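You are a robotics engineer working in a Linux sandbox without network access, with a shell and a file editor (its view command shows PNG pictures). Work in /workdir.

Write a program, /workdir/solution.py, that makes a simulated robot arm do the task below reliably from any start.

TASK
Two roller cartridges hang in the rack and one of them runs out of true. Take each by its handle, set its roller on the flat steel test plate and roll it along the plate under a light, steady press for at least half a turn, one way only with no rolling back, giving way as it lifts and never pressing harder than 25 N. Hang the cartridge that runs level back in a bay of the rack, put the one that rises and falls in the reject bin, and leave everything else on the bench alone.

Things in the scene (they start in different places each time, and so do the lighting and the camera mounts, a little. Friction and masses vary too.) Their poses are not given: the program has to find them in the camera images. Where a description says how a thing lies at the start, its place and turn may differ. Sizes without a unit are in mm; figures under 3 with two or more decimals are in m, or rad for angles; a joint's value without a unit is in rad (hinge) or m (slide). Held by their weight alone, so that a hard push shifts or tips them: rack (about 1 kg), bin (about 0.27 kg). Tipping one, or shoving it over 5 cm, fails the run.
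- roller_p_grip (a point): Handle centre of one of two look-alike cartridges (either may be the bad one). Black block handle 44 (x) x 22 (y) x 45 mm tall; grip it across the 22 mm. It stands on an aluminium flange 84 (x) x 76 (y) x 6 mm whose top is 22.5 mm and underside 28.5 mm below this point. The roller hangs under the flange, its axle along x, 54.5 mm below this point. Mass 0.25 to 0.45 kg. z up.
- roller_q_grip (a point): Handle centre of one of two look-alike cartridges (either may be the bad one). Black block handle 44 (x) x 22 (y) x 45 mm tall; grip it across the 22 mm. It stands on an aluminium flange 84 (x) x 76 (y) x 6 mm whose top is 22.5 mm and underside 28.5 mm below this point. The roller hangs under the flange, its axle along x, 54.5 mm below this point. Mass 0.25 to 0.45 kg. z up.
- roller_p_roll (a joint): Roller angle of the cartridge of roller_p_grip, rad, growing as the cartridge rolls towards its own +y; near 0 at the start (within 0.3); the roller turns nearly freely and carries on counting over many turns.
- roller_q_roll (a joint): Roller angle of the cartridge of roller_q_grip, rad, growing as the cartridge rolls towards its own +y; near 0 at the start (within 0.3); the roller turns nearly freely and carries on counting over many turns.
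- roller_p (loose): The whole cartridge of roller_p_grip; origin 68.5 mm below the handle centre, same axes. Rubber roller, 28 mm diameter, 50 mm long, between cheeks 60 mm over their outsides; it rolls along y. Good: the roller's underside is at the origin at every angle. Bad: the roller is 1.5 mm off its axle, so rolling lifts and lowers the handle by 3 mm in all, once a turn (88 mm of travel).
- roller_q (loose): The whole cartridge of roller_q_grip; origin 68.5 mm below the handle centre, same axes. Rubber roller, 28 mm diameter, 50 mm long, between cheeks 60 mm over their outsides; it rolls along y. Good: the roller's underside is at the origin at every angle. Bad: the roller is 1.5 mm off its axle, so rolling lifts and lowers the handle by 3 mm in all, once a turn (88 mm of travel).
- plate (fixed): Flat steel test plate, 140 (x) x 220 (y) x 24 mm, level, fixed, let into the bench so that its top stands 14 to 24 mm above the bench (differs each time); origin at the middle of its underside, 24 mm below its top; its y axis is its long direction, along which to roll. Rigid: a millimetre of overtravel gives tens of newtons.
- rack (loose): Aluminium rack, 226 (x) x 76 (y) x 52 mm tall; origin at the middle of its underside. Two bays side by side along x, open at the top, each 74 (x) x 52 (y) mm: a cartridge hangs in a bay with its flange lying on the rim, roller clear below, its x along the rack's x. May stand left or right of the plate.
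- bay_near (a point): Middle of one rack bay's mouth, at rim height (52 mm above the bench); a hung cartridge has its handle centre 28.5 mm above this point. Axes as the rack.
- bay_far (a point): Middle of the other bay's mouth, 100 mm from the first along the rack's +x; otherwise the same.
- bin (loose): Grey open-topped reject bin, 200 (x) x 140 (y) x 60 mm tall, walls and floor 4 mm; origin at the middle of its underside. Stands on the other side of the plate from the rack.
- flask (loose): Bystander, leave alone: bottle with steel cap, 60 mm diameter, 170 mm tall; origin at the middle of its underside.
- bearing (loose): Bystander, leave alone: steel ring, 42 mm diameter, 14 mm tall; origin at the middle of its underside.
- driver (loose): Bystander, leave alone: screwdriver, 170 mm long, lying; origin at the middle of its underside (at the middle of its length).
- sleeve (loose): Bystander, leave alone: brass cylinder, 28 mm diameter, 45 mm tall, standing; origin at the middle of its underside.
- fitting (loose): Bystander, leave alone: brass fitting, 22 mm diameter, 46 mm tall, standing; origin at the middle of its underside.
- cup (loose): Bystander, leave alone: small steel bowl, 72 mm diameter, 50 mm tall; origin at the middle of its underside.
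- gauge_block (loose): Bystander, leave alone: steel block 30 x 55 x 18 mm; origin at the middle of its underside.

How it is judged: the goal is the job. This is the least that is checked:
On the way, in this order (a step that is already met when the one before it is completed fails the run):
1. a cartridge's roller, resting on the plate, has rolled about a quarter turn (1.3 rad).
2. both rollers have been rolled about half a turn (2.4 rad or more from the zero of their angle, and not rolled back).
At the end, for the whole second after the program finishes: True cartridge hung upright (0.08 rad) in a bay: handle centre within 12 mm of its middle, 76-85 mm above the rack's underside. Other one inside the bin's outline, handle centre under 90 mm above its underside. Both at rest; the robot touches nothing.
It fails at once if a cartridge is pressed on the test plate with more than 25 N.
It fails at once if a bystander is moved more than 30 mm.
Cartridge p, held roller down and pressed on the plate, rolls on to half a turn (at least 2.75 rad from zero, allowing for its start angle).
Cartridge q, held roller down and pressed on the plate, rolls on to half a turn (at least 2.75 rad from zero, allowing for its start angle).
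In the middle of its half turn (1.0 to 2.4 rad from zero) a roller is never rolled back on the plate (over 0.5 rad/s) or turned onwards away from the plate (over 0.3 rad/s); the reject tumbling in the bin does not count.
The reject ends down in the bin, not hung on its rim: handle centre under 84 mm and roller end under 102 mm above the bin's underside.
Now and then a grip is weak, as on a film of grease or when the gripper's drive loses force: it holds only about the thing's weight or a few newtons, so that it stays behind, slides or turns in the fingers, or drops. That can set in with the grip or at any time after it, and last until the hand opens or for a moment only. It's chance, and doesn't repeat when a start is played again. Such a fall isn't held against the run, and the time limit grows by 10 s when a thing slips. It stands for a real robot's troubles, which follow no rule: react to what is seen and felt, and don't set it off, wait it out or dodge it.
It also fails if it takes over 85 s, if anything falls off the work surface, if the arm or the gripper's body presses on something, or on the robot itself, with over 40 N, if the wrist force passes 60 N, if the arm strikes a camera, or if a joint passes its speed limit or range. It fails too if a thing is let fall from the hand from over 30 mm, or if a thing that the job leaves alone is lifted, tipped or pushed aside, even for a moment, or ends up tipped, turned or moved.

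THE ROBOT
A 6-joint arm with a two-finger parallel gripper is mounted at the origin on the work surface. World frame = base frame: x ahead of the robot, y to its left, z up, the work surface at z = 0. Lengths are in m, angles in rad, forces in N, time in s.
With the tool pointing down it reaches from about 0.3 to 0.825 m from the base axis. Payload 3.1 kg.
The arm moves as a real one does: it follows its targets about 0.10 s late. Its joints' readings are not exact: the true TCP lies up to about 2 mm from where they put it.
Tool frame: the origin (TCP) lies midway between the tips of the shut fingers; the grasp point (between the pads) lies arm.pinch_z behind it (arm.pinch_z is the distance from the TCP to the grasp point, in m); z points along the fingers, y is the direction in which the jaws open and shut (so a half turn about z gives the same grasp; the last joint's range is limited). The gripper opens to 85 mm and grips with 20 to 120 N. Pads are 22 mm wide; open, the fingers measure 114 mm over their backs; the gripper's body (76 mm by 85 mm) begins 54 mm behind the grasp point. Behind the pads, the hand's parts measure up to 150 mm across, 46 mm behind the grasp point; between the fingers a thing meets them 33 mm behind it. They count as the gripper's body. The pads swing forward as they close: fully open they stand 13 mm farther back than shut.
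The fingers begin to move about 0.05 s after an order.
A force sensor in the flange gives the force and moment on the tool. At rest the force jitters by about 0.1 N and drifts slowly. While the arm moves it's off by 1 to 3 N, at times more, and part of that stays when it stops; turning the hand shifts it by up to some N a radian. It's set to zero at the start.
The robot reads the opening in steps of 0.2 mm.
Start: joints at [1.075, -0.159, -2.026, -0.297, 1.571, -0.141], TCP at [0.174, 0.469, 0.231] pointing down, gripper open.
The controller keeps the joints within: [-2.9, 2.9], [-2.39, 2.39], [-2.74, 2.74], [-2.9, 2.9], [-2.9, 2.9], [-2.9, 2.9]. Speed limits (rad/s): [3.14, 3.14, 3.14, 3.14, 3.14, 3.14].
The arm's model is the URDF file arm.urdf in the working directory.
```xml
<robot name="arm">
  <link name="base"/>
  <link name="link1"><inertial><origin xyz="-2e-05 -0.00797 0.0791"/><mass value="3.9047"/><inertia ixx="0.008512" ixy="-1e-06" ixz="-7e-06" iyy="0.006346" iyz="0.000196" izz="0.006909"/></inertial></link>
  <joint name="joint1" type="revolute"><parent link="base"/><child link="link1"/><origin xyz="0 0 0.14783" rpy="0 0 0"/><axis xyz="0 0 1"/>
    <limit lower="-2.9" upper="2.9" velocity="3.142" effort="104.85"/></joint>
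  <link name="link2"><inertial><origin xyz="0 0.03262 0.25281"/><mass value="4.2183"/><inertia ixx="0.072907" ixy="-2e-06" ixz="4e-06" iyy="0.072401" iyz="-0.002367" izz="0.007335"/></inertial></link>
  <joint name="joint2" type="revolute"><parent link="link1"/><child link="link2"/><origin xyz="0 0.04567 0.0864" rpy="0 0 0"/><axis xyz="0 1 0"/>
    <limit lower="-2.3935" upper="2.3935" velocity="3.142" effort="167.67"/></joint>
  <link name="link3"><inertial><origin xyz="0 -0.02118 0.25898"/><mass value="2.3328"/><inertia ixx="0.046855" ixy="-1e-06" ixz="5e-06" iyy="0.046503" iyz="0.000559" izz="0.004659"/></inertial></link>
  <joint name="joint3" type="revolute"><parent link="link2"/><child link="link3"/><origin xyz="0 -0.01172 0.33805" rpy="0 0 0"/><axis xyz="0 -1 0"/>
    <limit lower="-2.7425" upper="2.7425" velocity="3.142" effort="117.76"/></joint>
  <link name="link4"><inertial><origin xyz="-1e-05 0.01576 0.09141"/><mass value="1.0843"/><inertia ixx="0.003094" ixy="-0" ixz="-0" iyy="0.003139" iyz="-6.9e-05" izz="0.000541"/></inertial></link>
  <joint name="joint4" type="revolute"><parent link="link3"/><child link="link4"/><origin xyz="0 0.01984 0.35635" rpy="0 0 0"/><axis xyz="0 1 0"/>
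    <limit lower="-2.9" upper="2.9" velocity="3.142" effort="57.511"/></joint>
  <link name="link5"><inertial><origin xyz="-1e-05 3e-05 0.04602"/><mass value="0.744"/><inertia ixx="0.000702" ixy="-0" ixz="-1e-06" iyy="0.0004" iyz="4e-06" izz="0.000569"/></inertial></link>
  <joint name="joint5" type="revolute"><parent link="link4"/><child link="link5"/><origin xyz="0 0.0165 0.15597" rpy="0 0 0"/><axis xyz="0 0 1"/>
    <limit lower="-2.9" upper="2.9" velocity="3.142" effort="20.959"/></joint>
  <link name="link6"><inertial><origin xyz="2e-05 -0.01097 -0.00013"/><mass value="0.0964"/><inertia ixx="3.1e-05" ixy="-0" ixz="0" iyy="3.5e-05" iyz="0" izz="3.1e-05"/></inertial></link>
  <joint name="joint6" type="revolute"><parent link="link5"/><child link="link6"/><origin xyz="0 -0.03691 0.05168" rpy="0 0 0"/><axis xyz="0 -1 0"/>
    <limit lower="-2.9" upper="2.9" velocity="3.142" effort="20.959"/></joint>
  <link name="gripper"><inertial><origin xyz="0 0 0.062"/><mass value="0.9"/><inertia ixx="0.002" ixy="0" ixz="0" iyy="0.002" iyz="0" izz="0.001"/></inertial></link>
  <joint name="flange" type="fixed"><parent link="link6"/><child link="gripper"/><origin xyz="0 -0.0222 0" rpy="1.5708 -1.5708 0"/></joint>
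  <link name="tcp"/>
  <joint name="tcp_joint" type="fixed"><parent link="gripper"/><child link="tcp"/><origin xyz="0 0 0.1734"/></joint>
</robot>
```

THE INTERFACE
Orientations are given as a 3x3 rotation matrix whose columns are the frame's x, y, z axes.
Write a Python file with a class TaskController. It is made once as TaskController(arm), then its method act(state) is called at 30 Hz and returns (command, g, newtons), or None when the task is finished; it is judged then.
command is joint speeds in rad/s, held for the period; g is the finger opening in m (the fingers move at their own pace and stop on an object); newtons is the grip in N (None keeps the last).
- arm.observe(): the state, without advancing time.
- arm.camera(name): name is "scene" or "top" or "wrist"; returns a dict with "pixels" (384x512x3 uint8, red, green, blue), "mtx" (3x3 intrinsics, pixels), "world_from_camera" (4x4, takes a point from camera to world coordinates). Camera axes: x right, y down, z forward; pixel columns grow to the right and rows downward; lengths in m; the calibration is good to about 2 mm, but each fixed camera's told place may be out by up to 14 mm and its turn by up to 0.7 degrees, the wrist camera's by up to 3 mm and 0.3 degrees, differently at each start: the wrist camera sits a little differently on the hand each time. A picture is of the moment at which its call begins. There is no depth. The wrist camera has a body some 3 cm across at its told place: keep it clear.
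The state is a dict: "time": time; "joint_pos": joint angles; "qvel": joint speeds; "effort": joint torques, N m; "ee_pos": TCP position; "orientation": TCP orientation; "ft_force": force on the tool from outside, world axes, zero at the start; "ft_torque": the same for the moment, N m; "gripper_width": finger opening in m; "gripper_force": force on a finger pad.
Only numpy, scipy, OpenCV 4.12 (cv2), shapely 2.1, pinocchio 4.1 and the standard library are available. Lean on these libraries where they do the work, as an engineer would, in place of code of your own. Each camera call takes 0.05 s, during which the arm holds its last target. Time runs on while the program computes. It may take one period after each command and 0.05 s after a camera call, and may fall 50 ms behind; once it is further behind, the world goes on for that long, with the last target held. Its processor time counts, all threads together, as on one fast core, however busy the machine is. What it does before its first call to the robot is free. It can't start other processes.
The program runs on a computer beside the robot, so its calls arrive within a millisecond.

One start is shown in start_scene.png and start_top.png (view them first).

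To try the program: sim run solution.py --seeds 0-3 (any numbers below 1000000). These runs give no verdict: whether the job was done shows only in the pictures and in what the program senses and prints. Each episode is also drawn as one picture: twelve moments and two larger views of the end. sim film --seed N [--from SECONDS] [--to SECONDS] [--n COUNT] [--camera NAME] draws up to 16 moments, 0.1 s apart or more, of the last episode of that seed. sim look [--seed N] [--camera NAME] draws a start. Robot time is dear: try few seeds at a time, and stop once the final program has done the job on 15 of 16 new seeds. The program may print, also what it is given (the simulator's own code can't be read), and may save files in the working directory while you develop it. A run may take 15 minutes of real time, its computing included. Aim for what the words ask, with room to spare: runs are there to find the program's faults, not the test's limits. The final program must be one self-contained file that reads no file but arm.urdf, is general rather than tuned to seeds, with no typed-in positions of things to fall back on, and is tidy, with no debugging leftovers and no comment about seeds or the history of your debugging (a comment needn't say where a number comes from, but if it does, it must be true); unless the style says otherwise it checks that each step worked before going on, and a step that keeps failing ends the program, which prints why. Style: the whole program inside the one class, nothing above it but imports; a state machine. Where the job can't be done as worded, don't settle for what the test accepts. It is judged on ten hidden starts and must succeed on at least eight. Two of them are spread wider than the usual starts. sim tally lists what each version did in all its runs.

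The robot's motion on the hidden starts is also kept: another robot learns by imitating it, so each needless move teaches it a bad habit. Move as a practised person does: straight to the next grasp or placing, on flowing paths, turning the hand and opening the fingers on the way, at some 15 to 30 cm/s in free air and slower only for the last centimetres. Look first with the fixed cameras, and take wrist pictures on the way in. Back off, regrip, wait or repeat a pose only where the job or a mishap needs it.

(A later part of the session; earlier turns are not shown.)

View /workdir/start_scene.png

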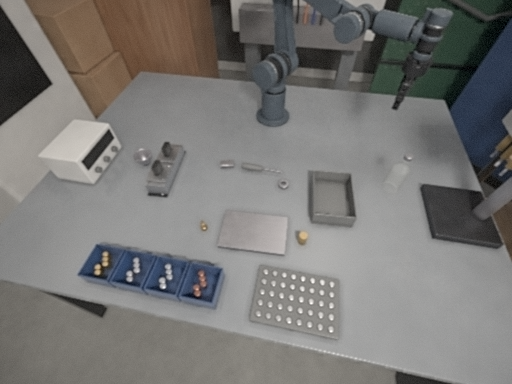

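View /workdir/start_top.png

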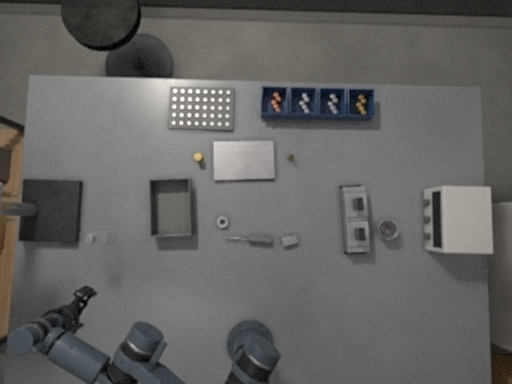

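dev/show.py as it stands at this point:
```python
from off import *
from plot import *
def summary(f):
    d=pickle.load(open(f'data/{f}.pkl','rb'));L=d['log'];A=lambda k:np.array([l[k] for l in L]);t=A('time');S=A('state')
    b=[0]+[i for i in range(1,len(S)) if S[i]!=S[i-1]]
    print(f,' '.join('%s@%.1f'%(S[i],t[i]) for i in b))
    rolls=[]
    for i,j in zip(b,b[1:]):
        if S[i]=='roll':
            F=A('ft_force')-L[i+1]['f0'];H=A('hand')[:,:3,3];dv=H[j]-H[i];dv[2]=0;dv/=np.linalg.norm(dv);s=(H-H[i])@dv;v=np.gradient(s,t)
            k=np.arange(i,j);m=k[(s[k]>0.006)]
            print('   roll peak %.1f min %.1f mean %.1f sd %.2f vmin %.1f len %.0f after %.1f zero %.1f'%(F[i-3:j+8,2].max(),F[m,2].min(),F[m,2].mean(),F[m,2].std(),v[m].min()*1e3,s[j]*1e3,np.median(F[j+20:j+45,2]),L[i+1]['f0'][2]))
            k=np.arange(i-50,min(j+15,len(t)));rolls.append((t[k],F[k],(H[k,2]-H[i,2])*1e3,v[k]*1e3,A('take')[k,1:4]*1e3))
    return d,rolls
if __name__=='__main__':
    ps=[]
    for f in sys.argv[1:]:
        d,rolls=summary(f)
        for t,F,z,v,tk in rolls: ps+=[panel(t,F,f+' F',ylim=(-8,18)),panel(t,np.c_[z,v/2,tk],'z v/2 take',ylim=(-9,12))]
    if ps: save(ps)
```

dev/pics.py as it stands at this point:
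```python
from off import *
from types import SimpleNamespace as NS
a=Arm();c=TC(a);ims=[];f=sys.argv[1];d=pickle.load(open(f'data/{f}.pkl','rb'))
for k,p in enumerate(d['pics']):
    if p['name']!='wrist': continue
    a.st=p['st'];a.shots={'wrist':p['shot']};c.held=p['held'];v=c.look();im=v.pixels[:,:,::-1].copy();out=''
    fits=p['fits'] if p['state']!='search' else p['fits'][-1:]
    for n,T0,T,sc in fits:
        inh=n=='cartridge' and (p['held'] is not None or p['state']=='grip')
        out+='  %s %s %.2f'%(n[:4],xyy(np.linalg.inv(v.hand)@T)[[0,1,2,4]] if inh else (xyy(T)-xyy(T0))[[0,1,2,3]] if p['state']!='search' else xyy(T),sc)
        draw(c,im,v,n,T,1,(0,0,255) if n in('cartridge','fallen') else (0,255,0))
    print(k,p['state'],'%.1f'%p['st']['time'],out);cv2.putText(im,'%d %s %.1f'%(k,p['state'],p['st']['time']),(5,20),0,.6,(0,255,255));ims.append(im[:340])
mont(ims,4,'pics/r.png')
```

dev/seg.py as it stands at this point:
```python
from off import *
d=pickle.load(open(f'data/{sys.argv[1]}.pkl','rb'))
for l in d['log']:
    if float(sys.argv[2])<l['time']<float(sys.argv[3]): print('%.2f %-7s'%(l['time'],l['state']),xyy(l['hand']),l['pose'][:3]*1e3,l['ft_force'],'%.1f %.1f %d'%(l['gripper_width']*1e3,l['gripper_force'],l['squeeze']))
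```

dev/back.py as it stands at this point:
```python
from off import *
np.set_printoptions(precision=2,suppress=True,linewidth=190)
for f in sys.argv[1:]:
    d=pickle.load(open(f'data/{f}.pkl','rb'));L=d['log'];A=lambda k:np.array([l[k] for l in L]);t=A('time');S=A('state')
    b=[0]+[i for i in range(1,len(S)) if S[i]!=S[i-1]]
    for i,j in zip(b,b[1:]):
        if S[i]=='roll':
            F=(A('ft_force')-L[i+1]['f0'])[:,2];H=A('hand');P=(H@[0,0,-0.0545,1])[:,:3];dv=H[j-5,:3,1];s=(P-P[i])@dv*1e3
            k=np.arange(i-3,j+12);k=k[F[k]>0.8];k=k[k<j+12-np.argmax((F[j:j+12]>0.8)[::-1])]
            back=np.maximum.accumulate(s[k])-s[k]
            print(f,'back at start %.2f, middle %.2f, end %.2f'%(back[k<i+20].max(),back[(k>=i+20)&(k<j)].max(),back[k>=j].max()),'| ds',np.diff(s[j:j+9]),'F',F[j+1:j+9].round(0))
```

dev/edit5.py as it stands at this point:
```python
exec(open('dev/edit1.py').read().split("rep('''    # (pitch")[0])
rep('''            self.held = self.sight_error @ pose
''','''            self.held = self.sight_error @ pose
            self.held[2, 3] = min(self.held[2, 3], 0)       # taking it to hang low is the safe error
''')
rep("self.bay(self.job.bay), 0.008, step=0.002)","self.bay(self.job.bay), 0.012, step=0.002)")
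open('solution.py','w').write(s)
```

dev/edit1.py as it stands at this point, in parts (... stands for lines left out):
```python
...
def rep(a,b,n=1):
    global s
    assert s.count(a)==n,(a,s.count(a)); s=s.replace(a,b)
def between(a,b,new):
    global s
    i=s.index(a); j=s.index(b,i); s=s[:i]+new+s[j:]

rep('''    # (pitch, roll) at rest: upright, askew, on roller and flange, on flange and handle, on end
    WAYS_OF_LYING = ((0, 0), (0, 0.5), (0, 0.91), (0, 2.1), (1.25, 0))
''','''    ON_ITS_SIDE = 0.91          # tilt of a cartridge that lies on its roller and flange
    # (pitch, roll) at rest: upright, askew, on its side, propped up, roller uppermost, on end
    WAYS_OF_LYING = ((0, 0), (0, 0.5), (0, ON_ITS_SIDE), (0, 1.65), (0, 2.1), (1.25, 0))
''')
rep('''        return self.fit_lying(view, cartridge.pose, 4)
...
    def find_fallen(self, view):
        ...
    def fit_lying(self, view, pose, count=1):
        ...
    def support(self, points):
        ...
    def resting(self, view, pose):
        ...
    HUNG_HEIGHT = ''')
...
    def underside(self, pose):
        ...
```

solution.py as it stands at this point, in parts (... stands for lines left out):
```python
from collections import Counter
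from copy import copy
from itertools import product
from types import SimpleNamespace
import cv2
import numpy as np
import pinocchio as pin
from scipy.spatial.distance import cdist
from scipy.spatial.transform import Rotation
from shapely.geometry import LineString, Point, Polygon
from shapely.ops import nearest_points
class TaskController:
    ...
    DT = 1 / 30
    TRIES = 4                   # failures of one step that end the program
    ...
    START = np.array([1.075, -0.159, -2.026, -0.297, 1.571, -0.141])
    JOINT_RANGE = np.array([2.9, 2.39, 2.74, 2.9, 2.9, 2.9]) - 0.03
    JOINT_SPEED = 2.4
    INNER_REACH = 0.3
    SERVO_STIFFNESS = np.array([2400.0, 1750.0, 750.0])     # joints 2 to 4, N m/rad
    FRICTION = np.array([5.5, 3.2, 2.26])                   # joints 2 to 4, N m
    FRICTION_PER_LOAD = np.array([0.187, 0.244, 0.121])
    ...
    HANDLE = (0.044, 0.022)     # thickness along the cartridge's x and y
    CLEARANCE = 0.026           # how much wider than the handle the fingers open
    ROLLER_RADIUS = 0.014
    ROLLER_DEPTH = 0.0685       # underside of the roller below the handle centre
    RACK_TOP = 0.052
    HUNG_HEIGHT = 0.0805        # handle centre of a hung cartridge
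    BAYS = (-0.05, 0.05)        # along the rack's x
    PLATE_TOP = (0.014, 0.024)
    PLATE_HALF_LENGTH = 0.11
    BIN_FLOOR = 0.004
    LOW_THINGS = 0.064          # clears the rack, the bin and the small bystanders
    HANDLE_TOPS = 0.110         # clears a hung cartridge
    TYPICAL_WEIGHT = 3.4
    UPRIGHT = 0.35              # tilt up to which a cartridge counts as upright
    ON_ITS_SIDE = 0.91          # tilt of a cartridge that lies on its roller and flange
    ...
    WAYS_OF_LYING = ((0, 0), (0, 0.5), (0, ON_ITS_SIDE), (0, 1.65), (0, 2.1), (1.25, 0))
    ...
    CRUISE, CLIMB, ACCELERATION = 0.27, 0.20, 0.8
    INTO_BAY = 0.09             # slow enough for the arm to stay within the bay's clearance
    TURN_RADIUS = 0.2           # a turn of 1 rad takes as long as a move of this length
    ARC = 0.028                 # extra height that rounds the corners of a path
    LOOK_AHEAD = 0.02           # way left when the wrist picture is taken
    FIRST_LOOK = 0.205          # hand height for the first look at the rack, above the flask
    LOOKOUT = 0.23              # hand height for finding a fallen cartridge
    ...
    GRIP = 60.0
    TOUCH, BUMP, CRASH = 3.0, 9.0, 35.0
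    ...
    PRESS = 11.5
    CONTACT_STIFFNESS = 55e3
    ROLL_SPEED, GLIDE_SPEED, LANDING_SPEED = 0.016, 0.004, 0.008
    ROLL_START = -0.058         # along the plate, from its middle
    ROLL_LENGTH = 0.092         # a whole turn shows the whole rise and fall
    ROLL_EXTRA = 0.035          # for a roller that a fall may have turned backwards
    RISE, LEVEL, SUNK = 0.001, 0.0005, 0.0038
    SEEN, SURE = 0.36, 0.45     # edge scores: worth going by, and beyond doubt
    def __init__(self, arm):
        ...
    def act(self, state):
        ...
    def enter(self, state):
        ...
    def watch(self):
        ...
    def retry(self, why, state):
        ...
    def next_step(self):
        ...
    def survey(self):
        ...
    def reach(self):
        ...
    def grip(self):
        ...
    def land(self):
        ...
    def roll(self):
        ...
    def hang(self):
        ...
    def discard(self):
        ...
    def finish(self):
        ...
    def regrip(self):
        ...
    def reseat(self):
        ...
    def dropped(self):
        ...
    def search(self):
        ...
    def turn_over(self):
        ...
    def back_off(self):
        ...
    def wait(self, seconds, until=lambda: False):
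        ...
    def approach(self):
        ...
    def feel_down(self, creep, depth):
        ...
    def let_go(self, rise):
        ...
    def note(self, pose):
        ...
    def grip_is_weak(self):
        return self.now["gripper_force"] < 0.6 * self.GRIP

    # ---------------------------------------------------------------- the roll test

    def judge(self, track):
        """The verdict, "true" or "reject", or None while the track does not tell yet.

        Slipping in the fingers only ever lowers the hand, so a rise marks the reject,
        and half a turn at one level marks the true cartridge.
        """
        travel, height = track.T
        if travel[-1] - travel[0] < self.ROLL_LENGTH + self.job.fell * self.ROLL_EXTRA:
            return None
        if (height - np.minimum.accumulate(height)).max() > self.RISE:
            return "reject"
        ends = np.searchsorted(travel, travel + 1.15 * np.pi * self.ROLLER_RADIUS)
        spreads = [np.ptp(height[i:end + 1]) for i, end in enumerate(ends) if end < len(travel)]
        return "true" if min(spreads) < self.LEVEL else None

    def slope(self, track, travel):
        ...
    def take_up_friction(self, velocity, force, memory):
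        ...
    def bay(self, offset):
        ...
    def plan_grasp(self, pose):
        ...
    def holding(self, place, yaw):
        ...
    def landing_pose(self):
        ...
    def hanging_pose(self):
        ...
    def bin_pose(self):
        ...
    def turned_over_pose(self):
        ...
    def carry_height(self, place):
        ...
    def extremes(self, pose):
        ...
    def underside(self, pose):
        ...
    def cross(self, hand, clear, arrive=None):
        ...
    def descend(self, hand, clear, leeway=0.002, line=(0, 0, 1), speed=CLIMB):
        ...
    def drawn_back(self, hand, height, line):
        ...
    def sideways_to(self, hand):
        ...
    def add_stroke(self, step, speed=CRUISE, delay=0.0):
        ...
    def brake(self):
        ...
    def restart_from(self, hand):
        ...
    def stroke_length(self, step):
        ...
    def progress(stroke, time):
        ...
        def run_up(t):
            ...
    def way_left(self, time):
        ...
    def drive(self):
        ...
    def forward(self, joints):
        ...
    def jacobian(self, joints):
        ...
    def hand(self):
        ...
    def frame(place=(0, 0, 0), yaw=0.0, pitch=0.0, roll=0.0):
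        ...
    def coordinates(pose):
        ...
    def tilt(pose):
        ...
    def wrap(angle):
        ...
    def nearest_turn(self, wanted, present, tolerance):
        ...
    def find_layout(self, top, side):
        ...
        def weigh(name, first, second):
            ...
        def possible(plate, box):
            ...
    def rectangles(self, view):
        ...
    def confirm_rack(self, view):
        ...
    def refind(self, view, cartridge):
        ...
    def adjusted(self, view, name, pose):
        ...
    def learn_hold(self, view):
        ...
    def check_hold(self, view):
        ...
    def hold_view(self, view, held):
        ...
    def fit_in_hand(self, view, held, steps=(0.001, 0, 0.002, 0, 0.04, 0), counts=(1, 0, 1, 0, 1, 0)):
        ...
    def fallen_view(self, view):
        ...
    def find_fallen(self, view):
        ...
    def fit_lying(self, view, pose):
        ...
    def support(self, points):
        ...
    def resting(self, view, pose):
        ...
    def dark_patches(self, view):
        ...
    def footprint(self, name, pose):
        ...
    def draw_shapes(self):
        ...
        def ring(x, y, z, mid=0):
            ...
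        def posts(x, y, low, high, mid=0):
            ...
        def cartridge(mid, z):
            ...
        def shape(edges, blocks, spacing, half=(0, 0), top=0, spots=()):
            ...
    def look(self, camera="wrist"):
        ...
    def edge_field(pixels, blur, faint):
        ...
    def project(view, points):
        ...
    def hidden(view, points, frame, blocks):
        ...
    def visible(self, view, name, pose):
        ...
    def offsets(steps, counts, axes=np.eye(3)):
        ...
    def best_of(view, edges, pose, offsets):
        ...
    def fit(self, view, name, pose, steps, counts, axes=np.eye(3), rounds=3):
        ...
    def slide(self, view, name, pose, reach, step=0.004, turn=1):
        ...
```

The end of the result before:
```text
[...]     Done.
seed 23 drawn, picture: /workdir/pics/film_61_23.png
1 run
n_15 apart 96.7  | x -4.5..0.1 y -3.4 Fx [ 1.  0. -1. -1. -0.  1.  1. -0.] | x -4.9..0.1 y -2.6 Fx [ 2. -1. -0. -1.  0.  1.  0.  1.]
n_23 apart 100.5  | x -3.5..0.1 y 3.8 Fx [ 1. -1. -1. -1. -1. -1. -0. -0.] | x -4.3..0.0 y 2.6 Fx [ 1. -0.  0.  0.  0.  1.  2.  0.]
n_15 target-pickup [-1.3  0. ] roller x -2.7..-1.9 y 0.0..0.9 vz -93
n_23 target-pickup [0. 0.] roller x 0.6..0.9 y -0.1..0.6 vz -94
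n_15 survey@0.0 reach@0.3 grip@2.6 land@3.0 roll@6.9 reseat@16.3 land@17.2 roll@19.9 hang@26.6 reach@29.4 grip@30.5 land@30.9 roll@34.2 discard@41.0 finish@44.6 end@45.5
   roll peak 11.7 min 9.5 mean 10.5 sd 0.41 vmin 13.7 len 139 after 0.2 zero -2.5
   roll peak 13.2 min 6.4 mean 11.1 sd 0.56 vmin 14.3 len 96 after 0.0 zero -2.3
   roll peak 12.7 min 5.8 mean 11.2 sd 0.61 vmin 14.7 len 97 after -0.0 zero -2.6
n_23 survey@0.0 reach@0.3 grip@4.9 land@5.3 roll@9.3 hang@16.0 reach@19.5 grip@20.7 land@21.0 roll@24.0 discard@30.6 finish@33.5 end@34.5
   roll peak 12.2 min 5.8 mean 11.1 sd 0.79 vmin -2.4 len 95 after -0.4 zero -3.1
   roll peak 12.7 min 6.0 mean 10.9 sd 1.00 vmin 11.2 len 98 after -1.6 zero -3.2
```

```bash
cd /workdir && python3 dev/show.py n_15 >/dev/null; python3 dev/pics.py n_15;  python3 dev/seg.py n_15 2.9 18.2 | awk 'NR%7==0' | cut -c1-130
```

View /workdir/pics/p.png

```text
2 reach 1.6   load [ 3.8 -5.2  0.  -0.6] 0.58  cart [ 1.  -1.   0.  -1.1] 0.53
3 grip 3.0   cart [-2.7  2.4 -1.5  0.2] 0.49  cart [-1.8  2.4 -1.8  2.8] 0.53
4 land 4.8   cart [-1.8  2.4 -1.8  2.8] 0.57  cart [-0.9  2.4  0.5  3.4] 0.58  cart [-1.3  2.4 -0.7  2.8] 0.58  plat [-3.7 -2.2  0.  -0.6] 0.68
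5 reseat 17.2   cart [-1.8  2.4 -1.8  2.8] 0.48  cart [-0.2  2.4  2.7  2.5] 0.58  cart [0.5 2.4 4.6 3.5] 0.54
6 land 18.2   cart [-0.3  2.4 -0.3  2.5] 0.49  cart [-0.4  2.4  1.9  2.2] 0.54  cart [-0.3  2.4  2.3  2.5] 0.53  plat [-0.8  0.   0.   0. ] 0.68
7 hang 27.9   cart [-0.3  2.4 -0.3  2.5] 0.55  cart [-0.4  2.4 -2.1  3.1] 0.59  cart [-0.5  2.4 -2.6  3.2] 0.58
8 hang 29.4   cart [ 0.5  1.5  0.  -0.6] 0.58
9 reach 30.0   cart [-1.  2.  0.  0.] 0.49
10 grip 30.9   cart [-4.1  2.1 -1.4  0.2] 0.46  cart [-3.4  2.1 -1.9  3. ] 0.52
11 land 32.6   cart [-3.4  2.1 -1.9  3. ] 0.54  cart [-2.4  2.1 -0.4  4.2] 0.54  cart [-2.6  2.1 -0.8  3.7] 0.55  plat [0. 0. 0. 0.] 0.69
12 discard 43.0   cart [-3.4  2.1 -1.9  3. ] 0.58  cart [-2.8  2.1 -0.6  3.3] 0.58  cart [-2.9  2.1 -0.8  3. ] 0.59  bin [-6.8 -5.2  0.   0.6] 0.58
3.18 land    [472.5 355.1  82.   -4.   -0.2   0. ] [472.1 355.3  90.3] [ 0.6 -1.9  7. ] 21.3 61.8 60
3.42 land    [470.9 353.7 100.3  -4.1   0.8  -0.7] [476.4 356.2 135.5] [ 1.7 -1.9 -3.5] 21.3 60.4 60
3.65 land    [479.  343.7 145.3  -2.8   0.8  -0.1] [496.7 318.8 162.1] [-0.7 -0.1 -1.7] 21.3 60.5 60
3.88 land    [509.4 293.3 155.9   1.3   0.5   0.1] [526.7 263.4 162.1] [ 1.1 -1.3 -3.5] 21.3 60.4 60
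4.12 land    [537.8 237.3 156.    5.9   0.5   0.2] [556.7 208.  162.1] [-0.4 -1.6 -2.1] 21.3 60.4 60
4.35 land    [567.4 182.2 156.7  10.5   0.3   0.3] [586.7 152.6 162.1] [ 1.  -2.4 -2.4] 21.3 60.4 60
4.58 land    [597.5 127.1 156.6  15.1   0.3   0.4] [616.7  97.2 162.1] [ 0.5 -1.7 -3.1] 21.3 60.4 60
4.82 land    [627.2  72.2 150.6  19.6   0.3   0.4] [642.7  48.5 141.4] [ 1.6 -1.  -2. ] 21.3 60.4 60
5.10 land    [643.   38.7 129.5  21.4  -0.3   0.2] [642.8  38.5 111. ] [ 1.1 -1.8  0.2] 21.3 60.5 60
5.33 land    [642.9  36.2 100.5  21.3  -0.2   0.3] [642.6  39.   99. ] [ 1.1 -1.  -3.9] 21.3 60.5 60
5.57 land    [643.1  37.2  98.6  21.5  -0.3   0.1] [642.3  39.8  97.1] [ 0.8 -0.9 -2.8] 21.3 60.5 60
5.80 land    [642.2  39.8  96.1  21.7  -0.2   0. ] [642.   40.7  95.2] [ 0.8 -1.4 -2.7] 21.3 60.5 60
6.03 land    [641.7  41.1  94.   21.9  -0.2   0. ] [641.6  41.6  93.4] [ 0.9 -1.  -2.5] 21.3 60.5 60
6.27 land    [641.3  42.   92.1  21.8  -0.2   0. ] [641.3  42.4  91.5] [ 1.3 -1.1 -1.9] 21.3 60.5 60
6.50 land    [640.9  42.9  90.2  21.7  -0.2   0. ] [640.9  43.3  89.6] [ 0.9 -1.  -2.6] 21.3 60.5 60
6.73 land    [640.6  43.7  88.3  21.7  -0.2   0. ] [640.6  44.2  87.8] [ 2.3  0.4 -3. ] 21.3 60.2 60
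6.97 roll    [640.7  44.2  87.5  21.7  -0.2  -0.1] [640.2  45.   86.3] [-0.7 -1.1  2.1] 21.3 60.9 60
7.20 roll    [640.8  44.4  87.3  21.7  -0.3  -0.3] [639.8  45.8  85.7] [-0.5 -2.1  6.1] 21.3 61.5 60
7.43 roll    [640.7  44.7  87.3  21.7  -0.3  -0.5] [639.1  47.3  85.4] [ 0.4 -2.3  7.3] 21.3 61.8 60
7.67 roll    [640.1  46.   87.   21.7  -0.3  -0.5] [638.2  49.3  85.2] [-0.1 -2.8  8.2] 21.3 62.4 60
7.90 roll    [639.2  48.3  87.   21.7  -0.3  -0.5] [637.1  52.   84.8] [-0.  -3.3  8.8] 21.3 62.6 60
8.13 roll    [638.   51.3  86.9  21.7  -0.3  -0.5] [635.7  55.2  84.7] [ 0.1 -2.6  8.8] 21.3 62.8 60
8.37 roll    [636.6  54.7  86.9  21.7  -0.3  -0.5] [634.2  58.7  84.7] [ 0.3 -2.7  8.6] 21.3 62.8 60
8.60 roll    [635.1  58.3  86.7  21.7  -0.3  -0.5] [632.8  62.1  84.6] [ 0.6 -2.2  7.7] 21.3 63.0 60
8.83 roll    [633.8  61.7  86.7  21.6  -0.3  -0.5] [631.4  65.6  84.5] [ 0.2 -2.8  8.4] 21.3 63.0 60
9.07 roll    [632.4  65.2  86.7  21.6  -0.4  -0.5] [629.9  69.   84.5] [ 0.7 -3.1  8.2] 21.3 63.0 60
9.30 roll    [631.   68.7  86.7  21.6  -0.4  -0.5] [628.5  72.5  84.5] [ 1.2 -3.1  8.1] 21.3 63.0 60
9.53 roll    [629.6  72.2  86.7  21.6  -0.4  -0.5] [627.1  75.9  84.4] [ 0.9 -2.6  8.1] 21.3 63.0 60
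9.77 roll    [628.3  75.6  86.7  21.6  -0.4  -0.5] [625.7  79.4  84.3] [ 0.7 -2.8  7.7] 21.3 63.0 60
10.00 roll    [626.9  79.1  86.7  21.6  -0.4  -0.5] [624.3  82.8  84.3] [ 1.1 -2.3  8.3] 21.3 63.0 60
10.23 roll    [625.5  82.6  86.7  21.6  -0.4  -0.5] [622.9  86.3  84.3] [ 0.9 -2.5  8.4] 21.3 63.1 60
10.47 roll    [624.   86.1  86.4  21.6  -0.4  -0.5] [621.5  89.7  84.1] [ 1.6 -2.4  7.6] 21.3 63.0 60
10.70 roll    [622.6  89.6  86.2  21.6  -0.4  -0.5] [620.1  93.2  83.9] [ 1.8 -2.8  7.9] 21.3 63.1 60
10.93 roll    [621.2  93.1  86.   21.7  -0.4  -0.5] [618.7  96.7  83.6] [ 1.1 -2.4  7.6] 21.3 63.1 60
11.17 roll    [619.9  96.6  85.7  21.7  -0.4  -0.5] [617.3 100.1  83.4] [ 0.8 -2.4  8.3] 21.3 63.1 60
11.40 roll    [618.5 100.1  85.4  21.8  -0.4  -0.5] [615.9 103.6  83.1] [ 1.6 -3.2  7.6] 21.3 63.1 60
11.63 roll    [617.1 103.6  85.2  21.8  -0.4  -0.5] [614.5 107.1  82.8] [ 1.1 -2.3  8.4] 21.3 63.1 60
11.87 roll    [615.7 107.1  84.9  21.8  -0.4  -0.5] [613.1 110.5  82.6] [ 1.6 -2.9  8. ] 21.3 63.1 60
12.10 roll    [614.3 110.5  84.7  21.8  -0.4  -0.5] [611.7 114.   82.3] [ 1.5 -2.7  7.8] 21.3 63.1 60
12.33 roll    [612.9 114.   84.4  21.8  -0.4  -0.5] [610.3 117.5  82.1] [ 0.6 -2.7  8.4] 21.3 63.1 60
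12.57 roll    [611.6 117.5  84.3  21.8  -0.4  -0.5] [608.9 120.9  82. ] [ 1.7 -2.8  8.4] 21.3 63.1 60
12.80 roll    [610.2 120.9  84.1  21.8  -0.4  -0.5] [607.6 124.4  81.8] [ 1.6 -2.4  7.4] 21.3 63.0 60
13.03 roll    [608.8 124.4  83.9  21.8  -0.4  -0.5] [606.2 127.9  81.6] [ 1.7 -2.3  8.1] 21.3 63.0 60
13.27 roll    [607.5 127.9  83.8  21.8  -0.4  -0.5] [604.8 131.3  81.6] [ 1.4 -3.   8.1] 21.3 63.1 60
13.50 roll    [606.1 131.4  83.8  21.8  -0.4  -0.5] [603.4 134.8  81.5] [ 1.1 -2.1  7.3] 21.3 63.1 60
13.73 roll    [604.7 134.8  83.7  21.7  -0.4  -0.5] [602.  138.2  81.4] [ 1.  -2.4  7.2] 21.3 63.0 60
13.97 roll    [603.3 138.3  83.6  21.7  -0.4  -0.5] [600.6 141.7  81.2] [ 1.1 -2.2  7.3] 21.3 63.0 60
14.20 roll    [601.9 141.8  83.5  21.6  -0.4  -0.5] [599.2 145.2  81.1] [ 1.4 -2.2  7.5] 21.3 63.0 60
14.43 roll    [600.6 145.3  83.4  21.6  -0.5  -0.5] [597.8 148.6  81. ] [ 1.9 -1.8  8.2] 21.3 63.0 60
14.67 roll    [599.2 148.8  83.3  21.6  -0.5  -0.5] [596.4 152.1  80.9] [ 1.6 -2.1  8.6] 21.3 63.0 60
14.90 roll    [597.8 152.3  83.2  21.6  -0.5  -0.5] [595.1 155.6  80.9] [ 1.3 -2.5  7.7] 21.3 63.0 60
15.13 roll    [596.5 155.8  83.1  21.6  -0.5  -0.5] [593.7 159.   80.7] [ 2.4 -2.1  7.6] 21.3 63.0 60
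15.37 roll    [595.1 159.3  83.   21.6  -0.5  -0.5] [592.3 162.5  80.6] [ 2.1 -2.4  8. ] 21.3 63.0 60
15.60 roll    [593.7 162.8  82.8  21.6  -0.5  -0.5] [590.9 166.   80.4] [ 1.7 -2.5  8.3] 21.3 63.0 60
15.83 roll    [592.3 166.2  82.6  21.6  -0.5  -0.5] [589.6 169.5  80.2] [ 1.8 -1.8  8. ] 21.3 63.0 60
16.07 roll    [590.9 169.8  82.4  21.6  -0.5  -0.4] [588.2 172.9  80. ] [ 1.4 -2.2  8. ] 21.3 63.0 60
16.30 roll    [589.6 173.2  82.2  21.6  -0.5  -0.4] [586.8 176.4  79.8] [ 1.9 -2.1  7.1] 21.3 63.0 60
16.53 reseat  [588.7 174.6  81.3  21.7  -0.4  -0.5] [589.4 173.7  83.9] [ 1.1 -1.4  1.2] 29.0 0.0 60
16.77 reseat  [587.7 174.6  82.1  21.7  -0.2  -0.4] [589.4 173.7  86.2] [ 0.9 -1.4  0.7] 29.0 0.0 60
17.00 reseat  [587.5 174.6  83.5  21.7  -0.2  -0.4] [589.4 173.7  86.2] [ 1.3 -1.7  0.6] 29.0 0.0 60
17.28 land    [587.7 174.5  84.1  21.6  -0.3  -0.2] [589.4 173.7  86.9] [ 1.1 -1.1 -2.3] 21.3 60.3 60
17.52 land    [587.3 173.6  95.8  21.6  -0.1  -0.3] [589.4 173.7 121.2] [ 0.7 -2.1 -5.7] 21.3 60.2 60
17.75 land    [590.  172.7 142.7  22.2  -0.4  -0.3] [599.1 148.4 158.8] [ 1.3 -1.1 -2.9] 21.3 60.2 60
17.98 land    [608.7 125.9 163.7  22.2  -0.5  -0.4] [621.4  90.3 160.3] [ 0.4 -0.3 -0.5] 21.3 60.2 60
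```

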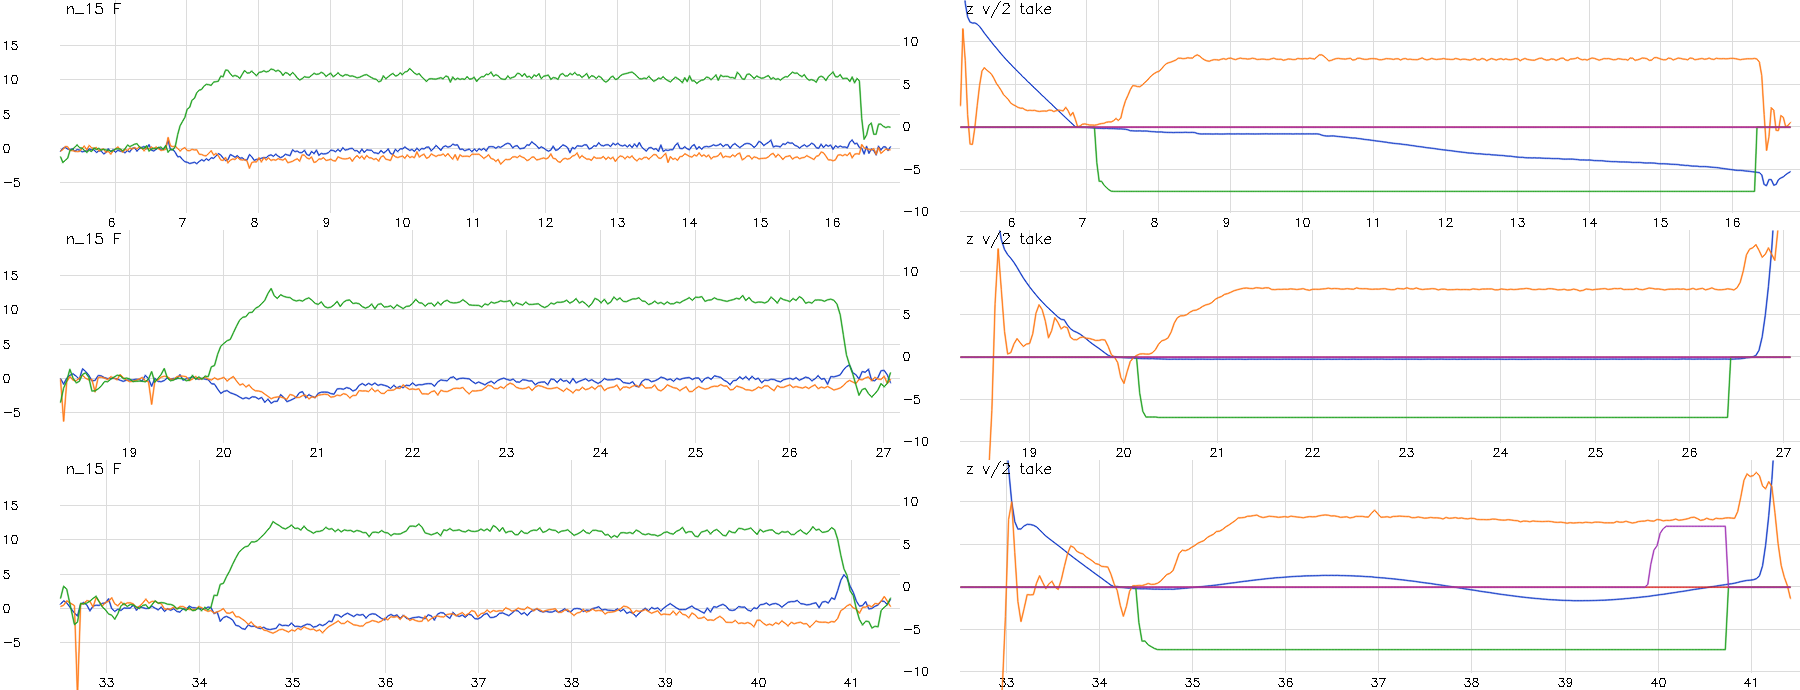

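```bash
cd /workdir && cat > dev/edit11.py <<'E'
exec(open('dev/edit1.py').read().split("rep('''    # (pitch")[0])
rep('''        Slipping in the fingers only ever lowers the hand, so a rise marks the reject,
        and half a turn at one level marks the true cartridge.
''','''        Slipping in the fingers only ever lowers the hand, so a rise marks the reject. It can
        hide the rising half of a turn, so it takes most of a turn at one level to pass as true.
''')
rep("1.15 * np.pi * self.ROLLER_RADIUS","1.65 * np.pi * self.ROLLER_RADIUS")
open('solution.py','w').write(s)
E
python3 dev/edit11.py; python3 dev/back.py n_15 n_23; sed -n 15,345p solution.py
```

```text
n_15 back at start 0.06, middle 0.00, end 0.47 | ds [ 0.53  0.52  0.34 -0.17 -0.3   0.12  0.24  0.07] F [10.  4.  1.  2.  3.  4.  2.  2.]
n_15 back at start 0.95, middle 0.00, end 0.00 | ds [0.92 0.89 0.95 0.94 0.83 0.79 0.84 0.88] F [ 2.  1. -1. -2. -2. -1. -2. -3.]
n_15 back at start 0.87, middle 0.00, end 0.00 | ds [0.92 0.92 0.93 0.97 0.87 0.76 0.79 0.87] F [ 3.  2. -0. -2. -2. -2. -2. -3.]
n_23 back at start 0.00, middle 0.20, end 0.17 | ds [0.73 1.03 1.12 0.98 0.98 0.91 0.95 0.88] F [ 4.  3.  3.  0. -1. -4. -3. -2.]
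n_23 back at start 0.00, middle 0.00, end 0.00 | ds [0.75 0.75 0.78 0.8  0.62 0.5  0.54 0.65] F [ 5.  3.  2. -1. -2. -3. -3. -3.]
class TaskController:
    """Roll-tests two cartridges, hangs the true one in the rack and bins the other.

    A state machine. Each state is a generator that yields once per control period and
    returns the name of the next state:

        survey -> reach -> grip -> land -> roll -> hang or discard -> reach ... -> finish

    and, after a mishap only: regrip, reseat, dropped, search, turn_over, back_off.

    Poses are 4x4 matrices. A cartridge's frame is at its handle centre. The hand frame
    coincides with it in a square grasp: z up out of the fingers, y across the jaws.
    Lengths are in m, except in the shape models, which are drawn in mm.
    """

    DT = 1 / 30
    TRIES = 4                   # failures of one step that end the program

    # The arm
    START = np.array([1.075, -0.159, -2.026, -0.297, 1.571, -0.141])
    JOINT_RANGE = np.array([2.9, 2.39, 2.74, 2.9, 2.9, 2.9]) - 0.03
    JOINT_SPEED = 2.4
    INNER_REACH = 0.3
    SERVO_STIFFNESS = np.array([2400.0, 1750.0, 750.0])     # joints 2 to 4, N m/rad
    FRICTION = np.array([5.5, 3.2, 2.26])                   # joints 2 to 4, N m
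    FRICTION_PER_LOAD = np.array([0.187, 0.244, 0.121])

    # The things
    HANDLE = (0.044, 0.022)     # thickness along the cartridge's x and y
    CLEARANCE = 0.026           # how much wider than the handle the fingers open
    ROLLER_RADIUS = 0.014
    ROLLER_DEPTH = 0.0685       # underside of the roller below the handle centre
    RACK_TOP = 0.052
    HUNG_HEIGHT = 0.0805        # handle centre of a hung cartridge
    BAYS = (-0.05, 0.05)        # along the rack's x
    PLATE_TOP = (0.014, 0.024)
    PLATE_HALF_LENGTH = 0.11
    BIN_FLOOR = 0.004
    LOW_THINGS = 0.064          # clears the rack, the bin and the small bystanders
    HANDLE_TOPS = 0.110         # clears a hung cartridge
    TYPICAL_WEIGHT = 3.4
    UPRIGHT = 0.35              # tilt up to which a cartridge counts as upright
    ON_ITS_SIDE = 0.91          # tilt of a cartridge that lies on its roller and flange
    # (pitch, roll) at rest: upright, askew, on its side, propped up, roller uppermost, on end
    WAYS_OF_LYING = ((0, 0), (0, 0.5), (0, ON_ITS_SIDE), (0, 1.65), (0, 2.1), (1.25, 0))

    # Free motion
    CRUISE, CLIMB, ACCELERATION = 0.27, 0.20, 0.8
    INTO_BAY = 0.09             # slow enough for the arm to stay within the bay's clearance
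    TURN_RADIUS = 0.2           # a turn of 1 rad takes as long as a move of this length
    ARC = 0.028                 # extra height that rounds the corners of a path
    LOOK_AHEAD = 0.02           # way left when the wrist picture is taken
    FIRST_LOOK = 0.205          # hand height for the first look at the rack, above the flask
    LOOKOUT = 0.23              # hand height for finding a fallen cartridge

    # Forces
    GRIP = 60.0
    TOUCH, BUMP, CRASH = 3.0, 9.0, 35.0

    # The roll test
    PRESS = 11.5
    CONTACT_STIFFNESS = 55e3
    ROLL_SPEED, GLIDE_SPEED, LANDING_SPEED = 0.016, 0.004, 0.008
    ROLL_START = -0.058         # along the plate, from its middle
    ROLL_LENGTH = 0.092         # a whole turn shows the whole rise and fall
    ROLL_EXTRA = 0.035          # for a roller that a fall may have turned backwards
    RISE, LEVEL, SUNK = 0.001, 0.0005, 0.0038

    SEEN, SURE = 0.36, 0.45     # edge scores: worth going by, and beyond doubt

    def __init__(self, arm):
        cv2.setNumThreads(1)
        self.arm = arm
        self.model = pin.buildModelFromUrdf("arm.urdf")
        self.data = self.model.createData()
        self.tcp = self.model.getFrameId("tcp")
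        self.tip = arm.pinch_z - 0.002      # fingertips below the hand frame
        self.tcp_in_hand = self.frame((0, 0, -self.tip), roll=np.pi)
        self.shapes = self.draw_shapes()

        self.now = None                     # the latest robot state
        self.target = None                  # joint target of the drives
        self.take_up = np.zeros(6)          # share of the target that offsets friction
        self.goal = None                    # x, y, z, yaw, pitch, roll after all strokes
        self.strokes = []
        self.clock = 0.0
        self.opening = 0.085
        self.free_force = np.zeros(3)       # force reading just before the last touch

        self.rack = self.plate = self.bin = None
        self.rack_confirmed = False
        self.plate_top = self.PLATE_TOP     # range in which the plate's top lies
        self.cartridges = []
        self.job = None                     # the cartridge being dealt with
        self.jaw_axis = 1                   # cartridge axis along which the jaws close
        self.held = None                    # its pose in the hand frame, while gripped
        self.pick_up = None                 # hand pose of the grasp, until the lift is under way
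        self.sight_error = np.eye(4)        # corrects in-hand poses seen by the camera
        self.failures = Counter()
        self.enter("survey")

    # ---------------------------------------------------------------- state machine

    def act(self, state):
        self.now = state
        if self.target is None:
            at_start = np.abs(state["joint_pos"] - self.START).max() < 0.02
            self.target = (self.START if at_start else state["joint_pos"]).copy()
            self.goal = self.coordinates(self.forward(self.target))
        self.watch()
        while self.state != "end":
            try:
                next(self.steps)
                return self.drive(), self.opening, self.GRIP
            except StopIteration as done:
                self.enter(done.value)
        return None

    def enter(self, state):
        self.state = state
        self.steps = None if state == "end" else getattr(self, state)()

    def watch(self):
        """Mishaps that interrupt any state."""
        if self.held is not None:
            if self.now["gripper_width"] < self.HANDLE[self.jaw_axis] - 0.007:
                self.enter("dropped")
            elif self.pick_up is not None:
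                if self.goal[2] - self.way_left(self.clock)[2] > self.pick_up[2, 3] + 0.008:
                    self.pick_up = None
                elif self.grip_is_weak():
                    self.enter(self.retry("the grip was weak", "regrip"))
        if self.state != "back_off" and np.linalg.norm(self.now["ft_force"]) > self.CRASH:
            self.enter(self.retry("the hand ran into something", "back_off"))

    def retry(self, why, state):
        """The state to go to after a failed step: `state`, or the end if it keeps failing."""
        self.failures[why] += 1
        if self.failures[why] >= self.TRIES:
            print(f"Giving up: {why}, {self.TRIES} times.")
            return "end"
        print(f"{self.now['time']:.1f} s: {why}")
        return state

    def next_step(self):
        """The state that carries on the job from here."""
        if self.held is None:
            waiting = [c for c in self.cartridges if not c.sorted]
            if not waiting:
                return "finish"
            self.job = waiting[0]
            return "reach"
        if self.job.verdict == "reject":
            return "discard"
        if self.tilt(self.held) > 1.2:
            return "turn_over"
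        square = self.jaw_axis == 1 and self.tilt(self.held) < self.UPRIGHT
        return "land" if self.job.verdict is None and square else "hang"

    # ---------------------------------------------------------------- states of the job

    def survey(self):
        """Find the rack, the plate and the bin with the fixed cameras."""
        layout = self.find_layout(self.look("top"), self.look("scene"))
        yield
        if layout is None:
            return self.retry("the rack, the plate and the bin were not all found", "survey")
        self.rack, self.plate, self.bin = layout
        self.cartridges = [SimpleNamespace(bay=bay, pose=self.bay(bay), hung=True, untouched=True,
                                           fell=False, verdict=None, sorted=False) for bay in self.BAYS]
        return self.next_step()

    def reach(self):
        """Bring the open fingers round the handle, correcting by a wrist picture."""
        job = self.job
        grasp, self.jaw_axis = self.plan_grasp(job.pose)
        self.opening = self.HANDLE[self.jaw_axis] + self.CLEARANCE
        clear = self.HANDLE_TOPS + self.tip
        self.cross(self.drawn_back(grasp, clear, grasp[:3, 2]), clear,
                   None if self.rack_confirmed else self.FIRST_LOOK)
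        yield from self.approach()
        view = self.look()
        if not self.rack_confirmed and not self.confirm_rack(view):
            return self.retry("the rack was not seen from the wrist", "reach")
        pose, score = self.refind(view, job)
        if score < (self.SURE if job.hung else self.SEEN):
            return self.retry("the cartridge is not where it was expected", "search")
        self.note(pose)
        if job.sorted:
            return self.next_step()
        grasp, self.jaw_axis = self.plan_grasp(pose)
        self.descend(grasp, clear, line=grasp[:3, 2])
        free, deadline = self.now["ft_force"], self.clock + 4
        while np.linalg.norm(self.hand()[:3, 3] - grasp[:3, 3]) > 0.004:
            if (self.now["ft_force"] - free) @ grasp[:3, 2] > self.BUMP or self.clock > deadline:
                return self.retry("the fingers did not get round the handle", "back_off")
            yield
        return "grip"

    def grip(self):
        """Close on the handle, check the grip and see how the cartridge sits in the hand."""
        self.opening = 0.0
        yield from self.wait(0.9, lambda: self.now["gripper_force"] > 0.8 * self.GRIP)
        yield from self.wait(0.1)
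        if abs(self.now["gripper_width"] - self.HANDLE[self.jaw_axis]) > 0.004:
            self.opening = self.HANDLE[self.jaw_axis] + self.CLEARANCE
            yield from self.wait(0.4)
            return self.retry("the fingers missed the handle", "back_off")
        self.learn_hold(self.look())
        if self.job.untouched:              # it marks its bay better than a picture on the move does
            self.rack[:2, 3] += (self.hand() @ self.held - self.bay(self.job.bay))[:2, 3]
            self.job.untouched = False
        self.pick_up = self.frame(self.goal[:3], *self.goal[3:])
        # The shoulder is late to start a lift, which would draw the roller against the bay's wall.
        outwards = self.goal[:2] / np.linalg.norm(self.goal[:2])
        self.add_stroke(np.r_[0.005 * outwards, 0, 0, 0, 0], delay=0.12)
        return self.next_step()

    def land(self):
        """Carry the cartridge to the plate and glide its roller down onto it."""
        clear = self.carry_height(self.plate)
        self.cross(self.landing_pose(), clear)
        yield from self.approach()
        view = self.look()
        self.check_hold(view)
        self.plate = self.adjusted(view, "plate", self.plate)
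        if self.next_step() != "land":
            return self.retry("the cartridge turned in the fingers", "hang")
        self.descend(self.landing_pose(), clear, leeway=0.02)
        glide = self.plate[:3, 1] * self.GLIDE_SPEED - (0, 0, self.LANDING_SPEED)
        depth = self.plate_top[1] - self.plate_top[0] + 0.02
        trouble = yield from self.feel_down(glide, depth)
        return self.retry(trouble, "back_off") if trouble else "roll"

    def roll(self):
        """Roll a whole turn under a steady press, and judge the cartridge by its height."""
        axle, along = self.plate[:3, :2].T
        track = []                          # (travel, height), about a point a millimetre
        speed, error = self.GLIDE_SPEED, 0.0
        first_height = self.hand()[2, 3]
        memory = SimpleNamespace(joints=self.now["joint_pos"], under_way=np.zeros(3))
        verdict, deadline = None, self.clock + 20
        while verdict is None:
            force = self.now["ft_force"] - self.free_force
            place = self.hand()[:3, 3]
            travel = (place - self.plate[:3, 3]) @ along
            if force[2] > self.TOUCH and (not track or travel > track[-1][0] + 0.001):
                track.append((travel, place[2] + force[2] / self.CONTACT_STIFFNESS))
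                verdict = self.judge(np.array(track))
            if travel > self.PLATE_HALF_LENGTH - 0.025 or self.clock > deadline:
                break
            excess = force[2] - self.PRESS
            error += 0.5 * (excess - error)
            wanted = self.ROLL_SPEED * np.clip(1.4 - abs(error) / 5, 0.15, 1)
            speed += np.clip(wanted - speed, -0.08 * self.DT, 0.012 * self.DT)
            velocity = speed * (along + (0, 0, self.slope(track, travel + 0.15 * speed)))
            give = 0.0006 * max(excess, -8) + 0.001 * max(excess - 2, 0)
            scrub = axle * (force @ axle)
            self.goal[:3] += (velocity + (0, 0, give) + 0.0002 * scrub) * self.DT
            self.take_up_friction(velocity + (0, 0, 0.0003 * error) + 0.0001 * scrub, force, memory)
            yield
        self.restart_from(self.forward(self.target))
        heights = [first_height] + [height for _, height in track]
        slid = np.ptp(heights) > self.SUNK or self.grip_is_weak()
        self.job.verdict = verdict
        if verdict is None:
            if self.retry("the roll gave no clear answer", "land") == "end":
                return "end"
        else:
            print(f"{self.now['time']:.1f} s: {verdict}, height range {1e3 * np.ptp(heights):.1f} mm")
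        if slid:
            return self.retry("the cartridge slid in the fingers on the plate", "reseat")
        top = np.mean(heights) + self.held[2, 3] - self.ROLLER_DEPTH
        self.plate_top = (top, top)
        self.add_stroke(np.r_[0.009 * along + (0, 0, 0.011), 0, 0, 0], 0.025)       # ease off, rolling on
        yield from self.wait(0.4, lambda: (self.now["ft_force"] - self.free_force)[2] < self.PRESS / 2)
        return self.next_step()

    def hang(self):
        """Lower the cartridge into its bay, let go, and see that it hangs there."""
        job = self.job
        clear = self.carry_height(self.bay(job.bay))
        lined_up = clear + 0.015            # leaves the arm time to settle on the way down
        self.cross(self.hanging_pose(), clear, lined_up + 0.004)
        yield from self.approach()
        view = self.look()
        self.check_hold(view)
        if not self.rack_confirmed:
            self.rack, self.rack_confirmed = self.adjusted(view, "rack", self.rack), True
        self.descend(self.hanging_pose(), lined_up, leeway=0.0005, speed=self.INTO_BAY)
        trouble = yield from self.feel_down((0, 0, -0.02), 0.022)
        if trouble or abs((self.hand() @ self.held)[2, 3] - self.HUNG_HEIGHT) > 0.02:
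            self.rack_confirmed = self.grip_is_weak()       # a slip is no reason to doubt the rack
            return self.retry(trouble or "the cartridge did not go into its bay", "back_off")
        yield from self.let_go(0.06)
        job.pose, job.hung = self.bay(job.bay), True
        pose, score = self.refind(self.look(), job)
        if score < self.SEEN:
            return self.retry("the cartridge is not seen hanging", "search")
        self.note(pose)
        if job.verdict == "true" and not job.sorted:
            return self.retry("the cartridge hangs off centre", "reach")
        return self.next_step()

    def discard(self):
        """Set the cartridge down on the floor of the bin and let go."""
        clear = self.carry_height(self.bin)
        self.cross(self.bin_pose(), clear)
        yield from self.approach()
        view = self.look()
        self.check_hold(view)
        self.bin = self.adjusted(view, "bin", self.bin)
        self.descend(self.bin_pose(), clear, leeway=0.008)
        trouble = yield from self.feel_down((0, 0, -0.025), 0.025)
        if trouble or self.underside(self.hand() @ self.held) > self.BIN_FLOOR + 0.02:
            return self.retry(trouble or "the cartridge did not reach the floor of the bin", "back_off")
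        self.job.pose, self.job.hung = self.hand() @ self.held, False
        self.job.sorted = True
        yield from self.let_go(0.07)
        return self.next_step()

    def finish(self):
        """Let the hand stop and the last cartridge come to rest."""
        yield from self.wait(2.0, lambda: not self.strokes)
        yield from self.wait(0.2 if self.job.hung else 0.7)
        verdicts = sorted(c.verdict for c in self.cartridges)
        print("Done." if verdicts == ["reject", "true"] else f"Both cartridges tested as {verdicts[0]}.")
        return "end"

    # ---------------------------------------------------------------- states after a mishap
```

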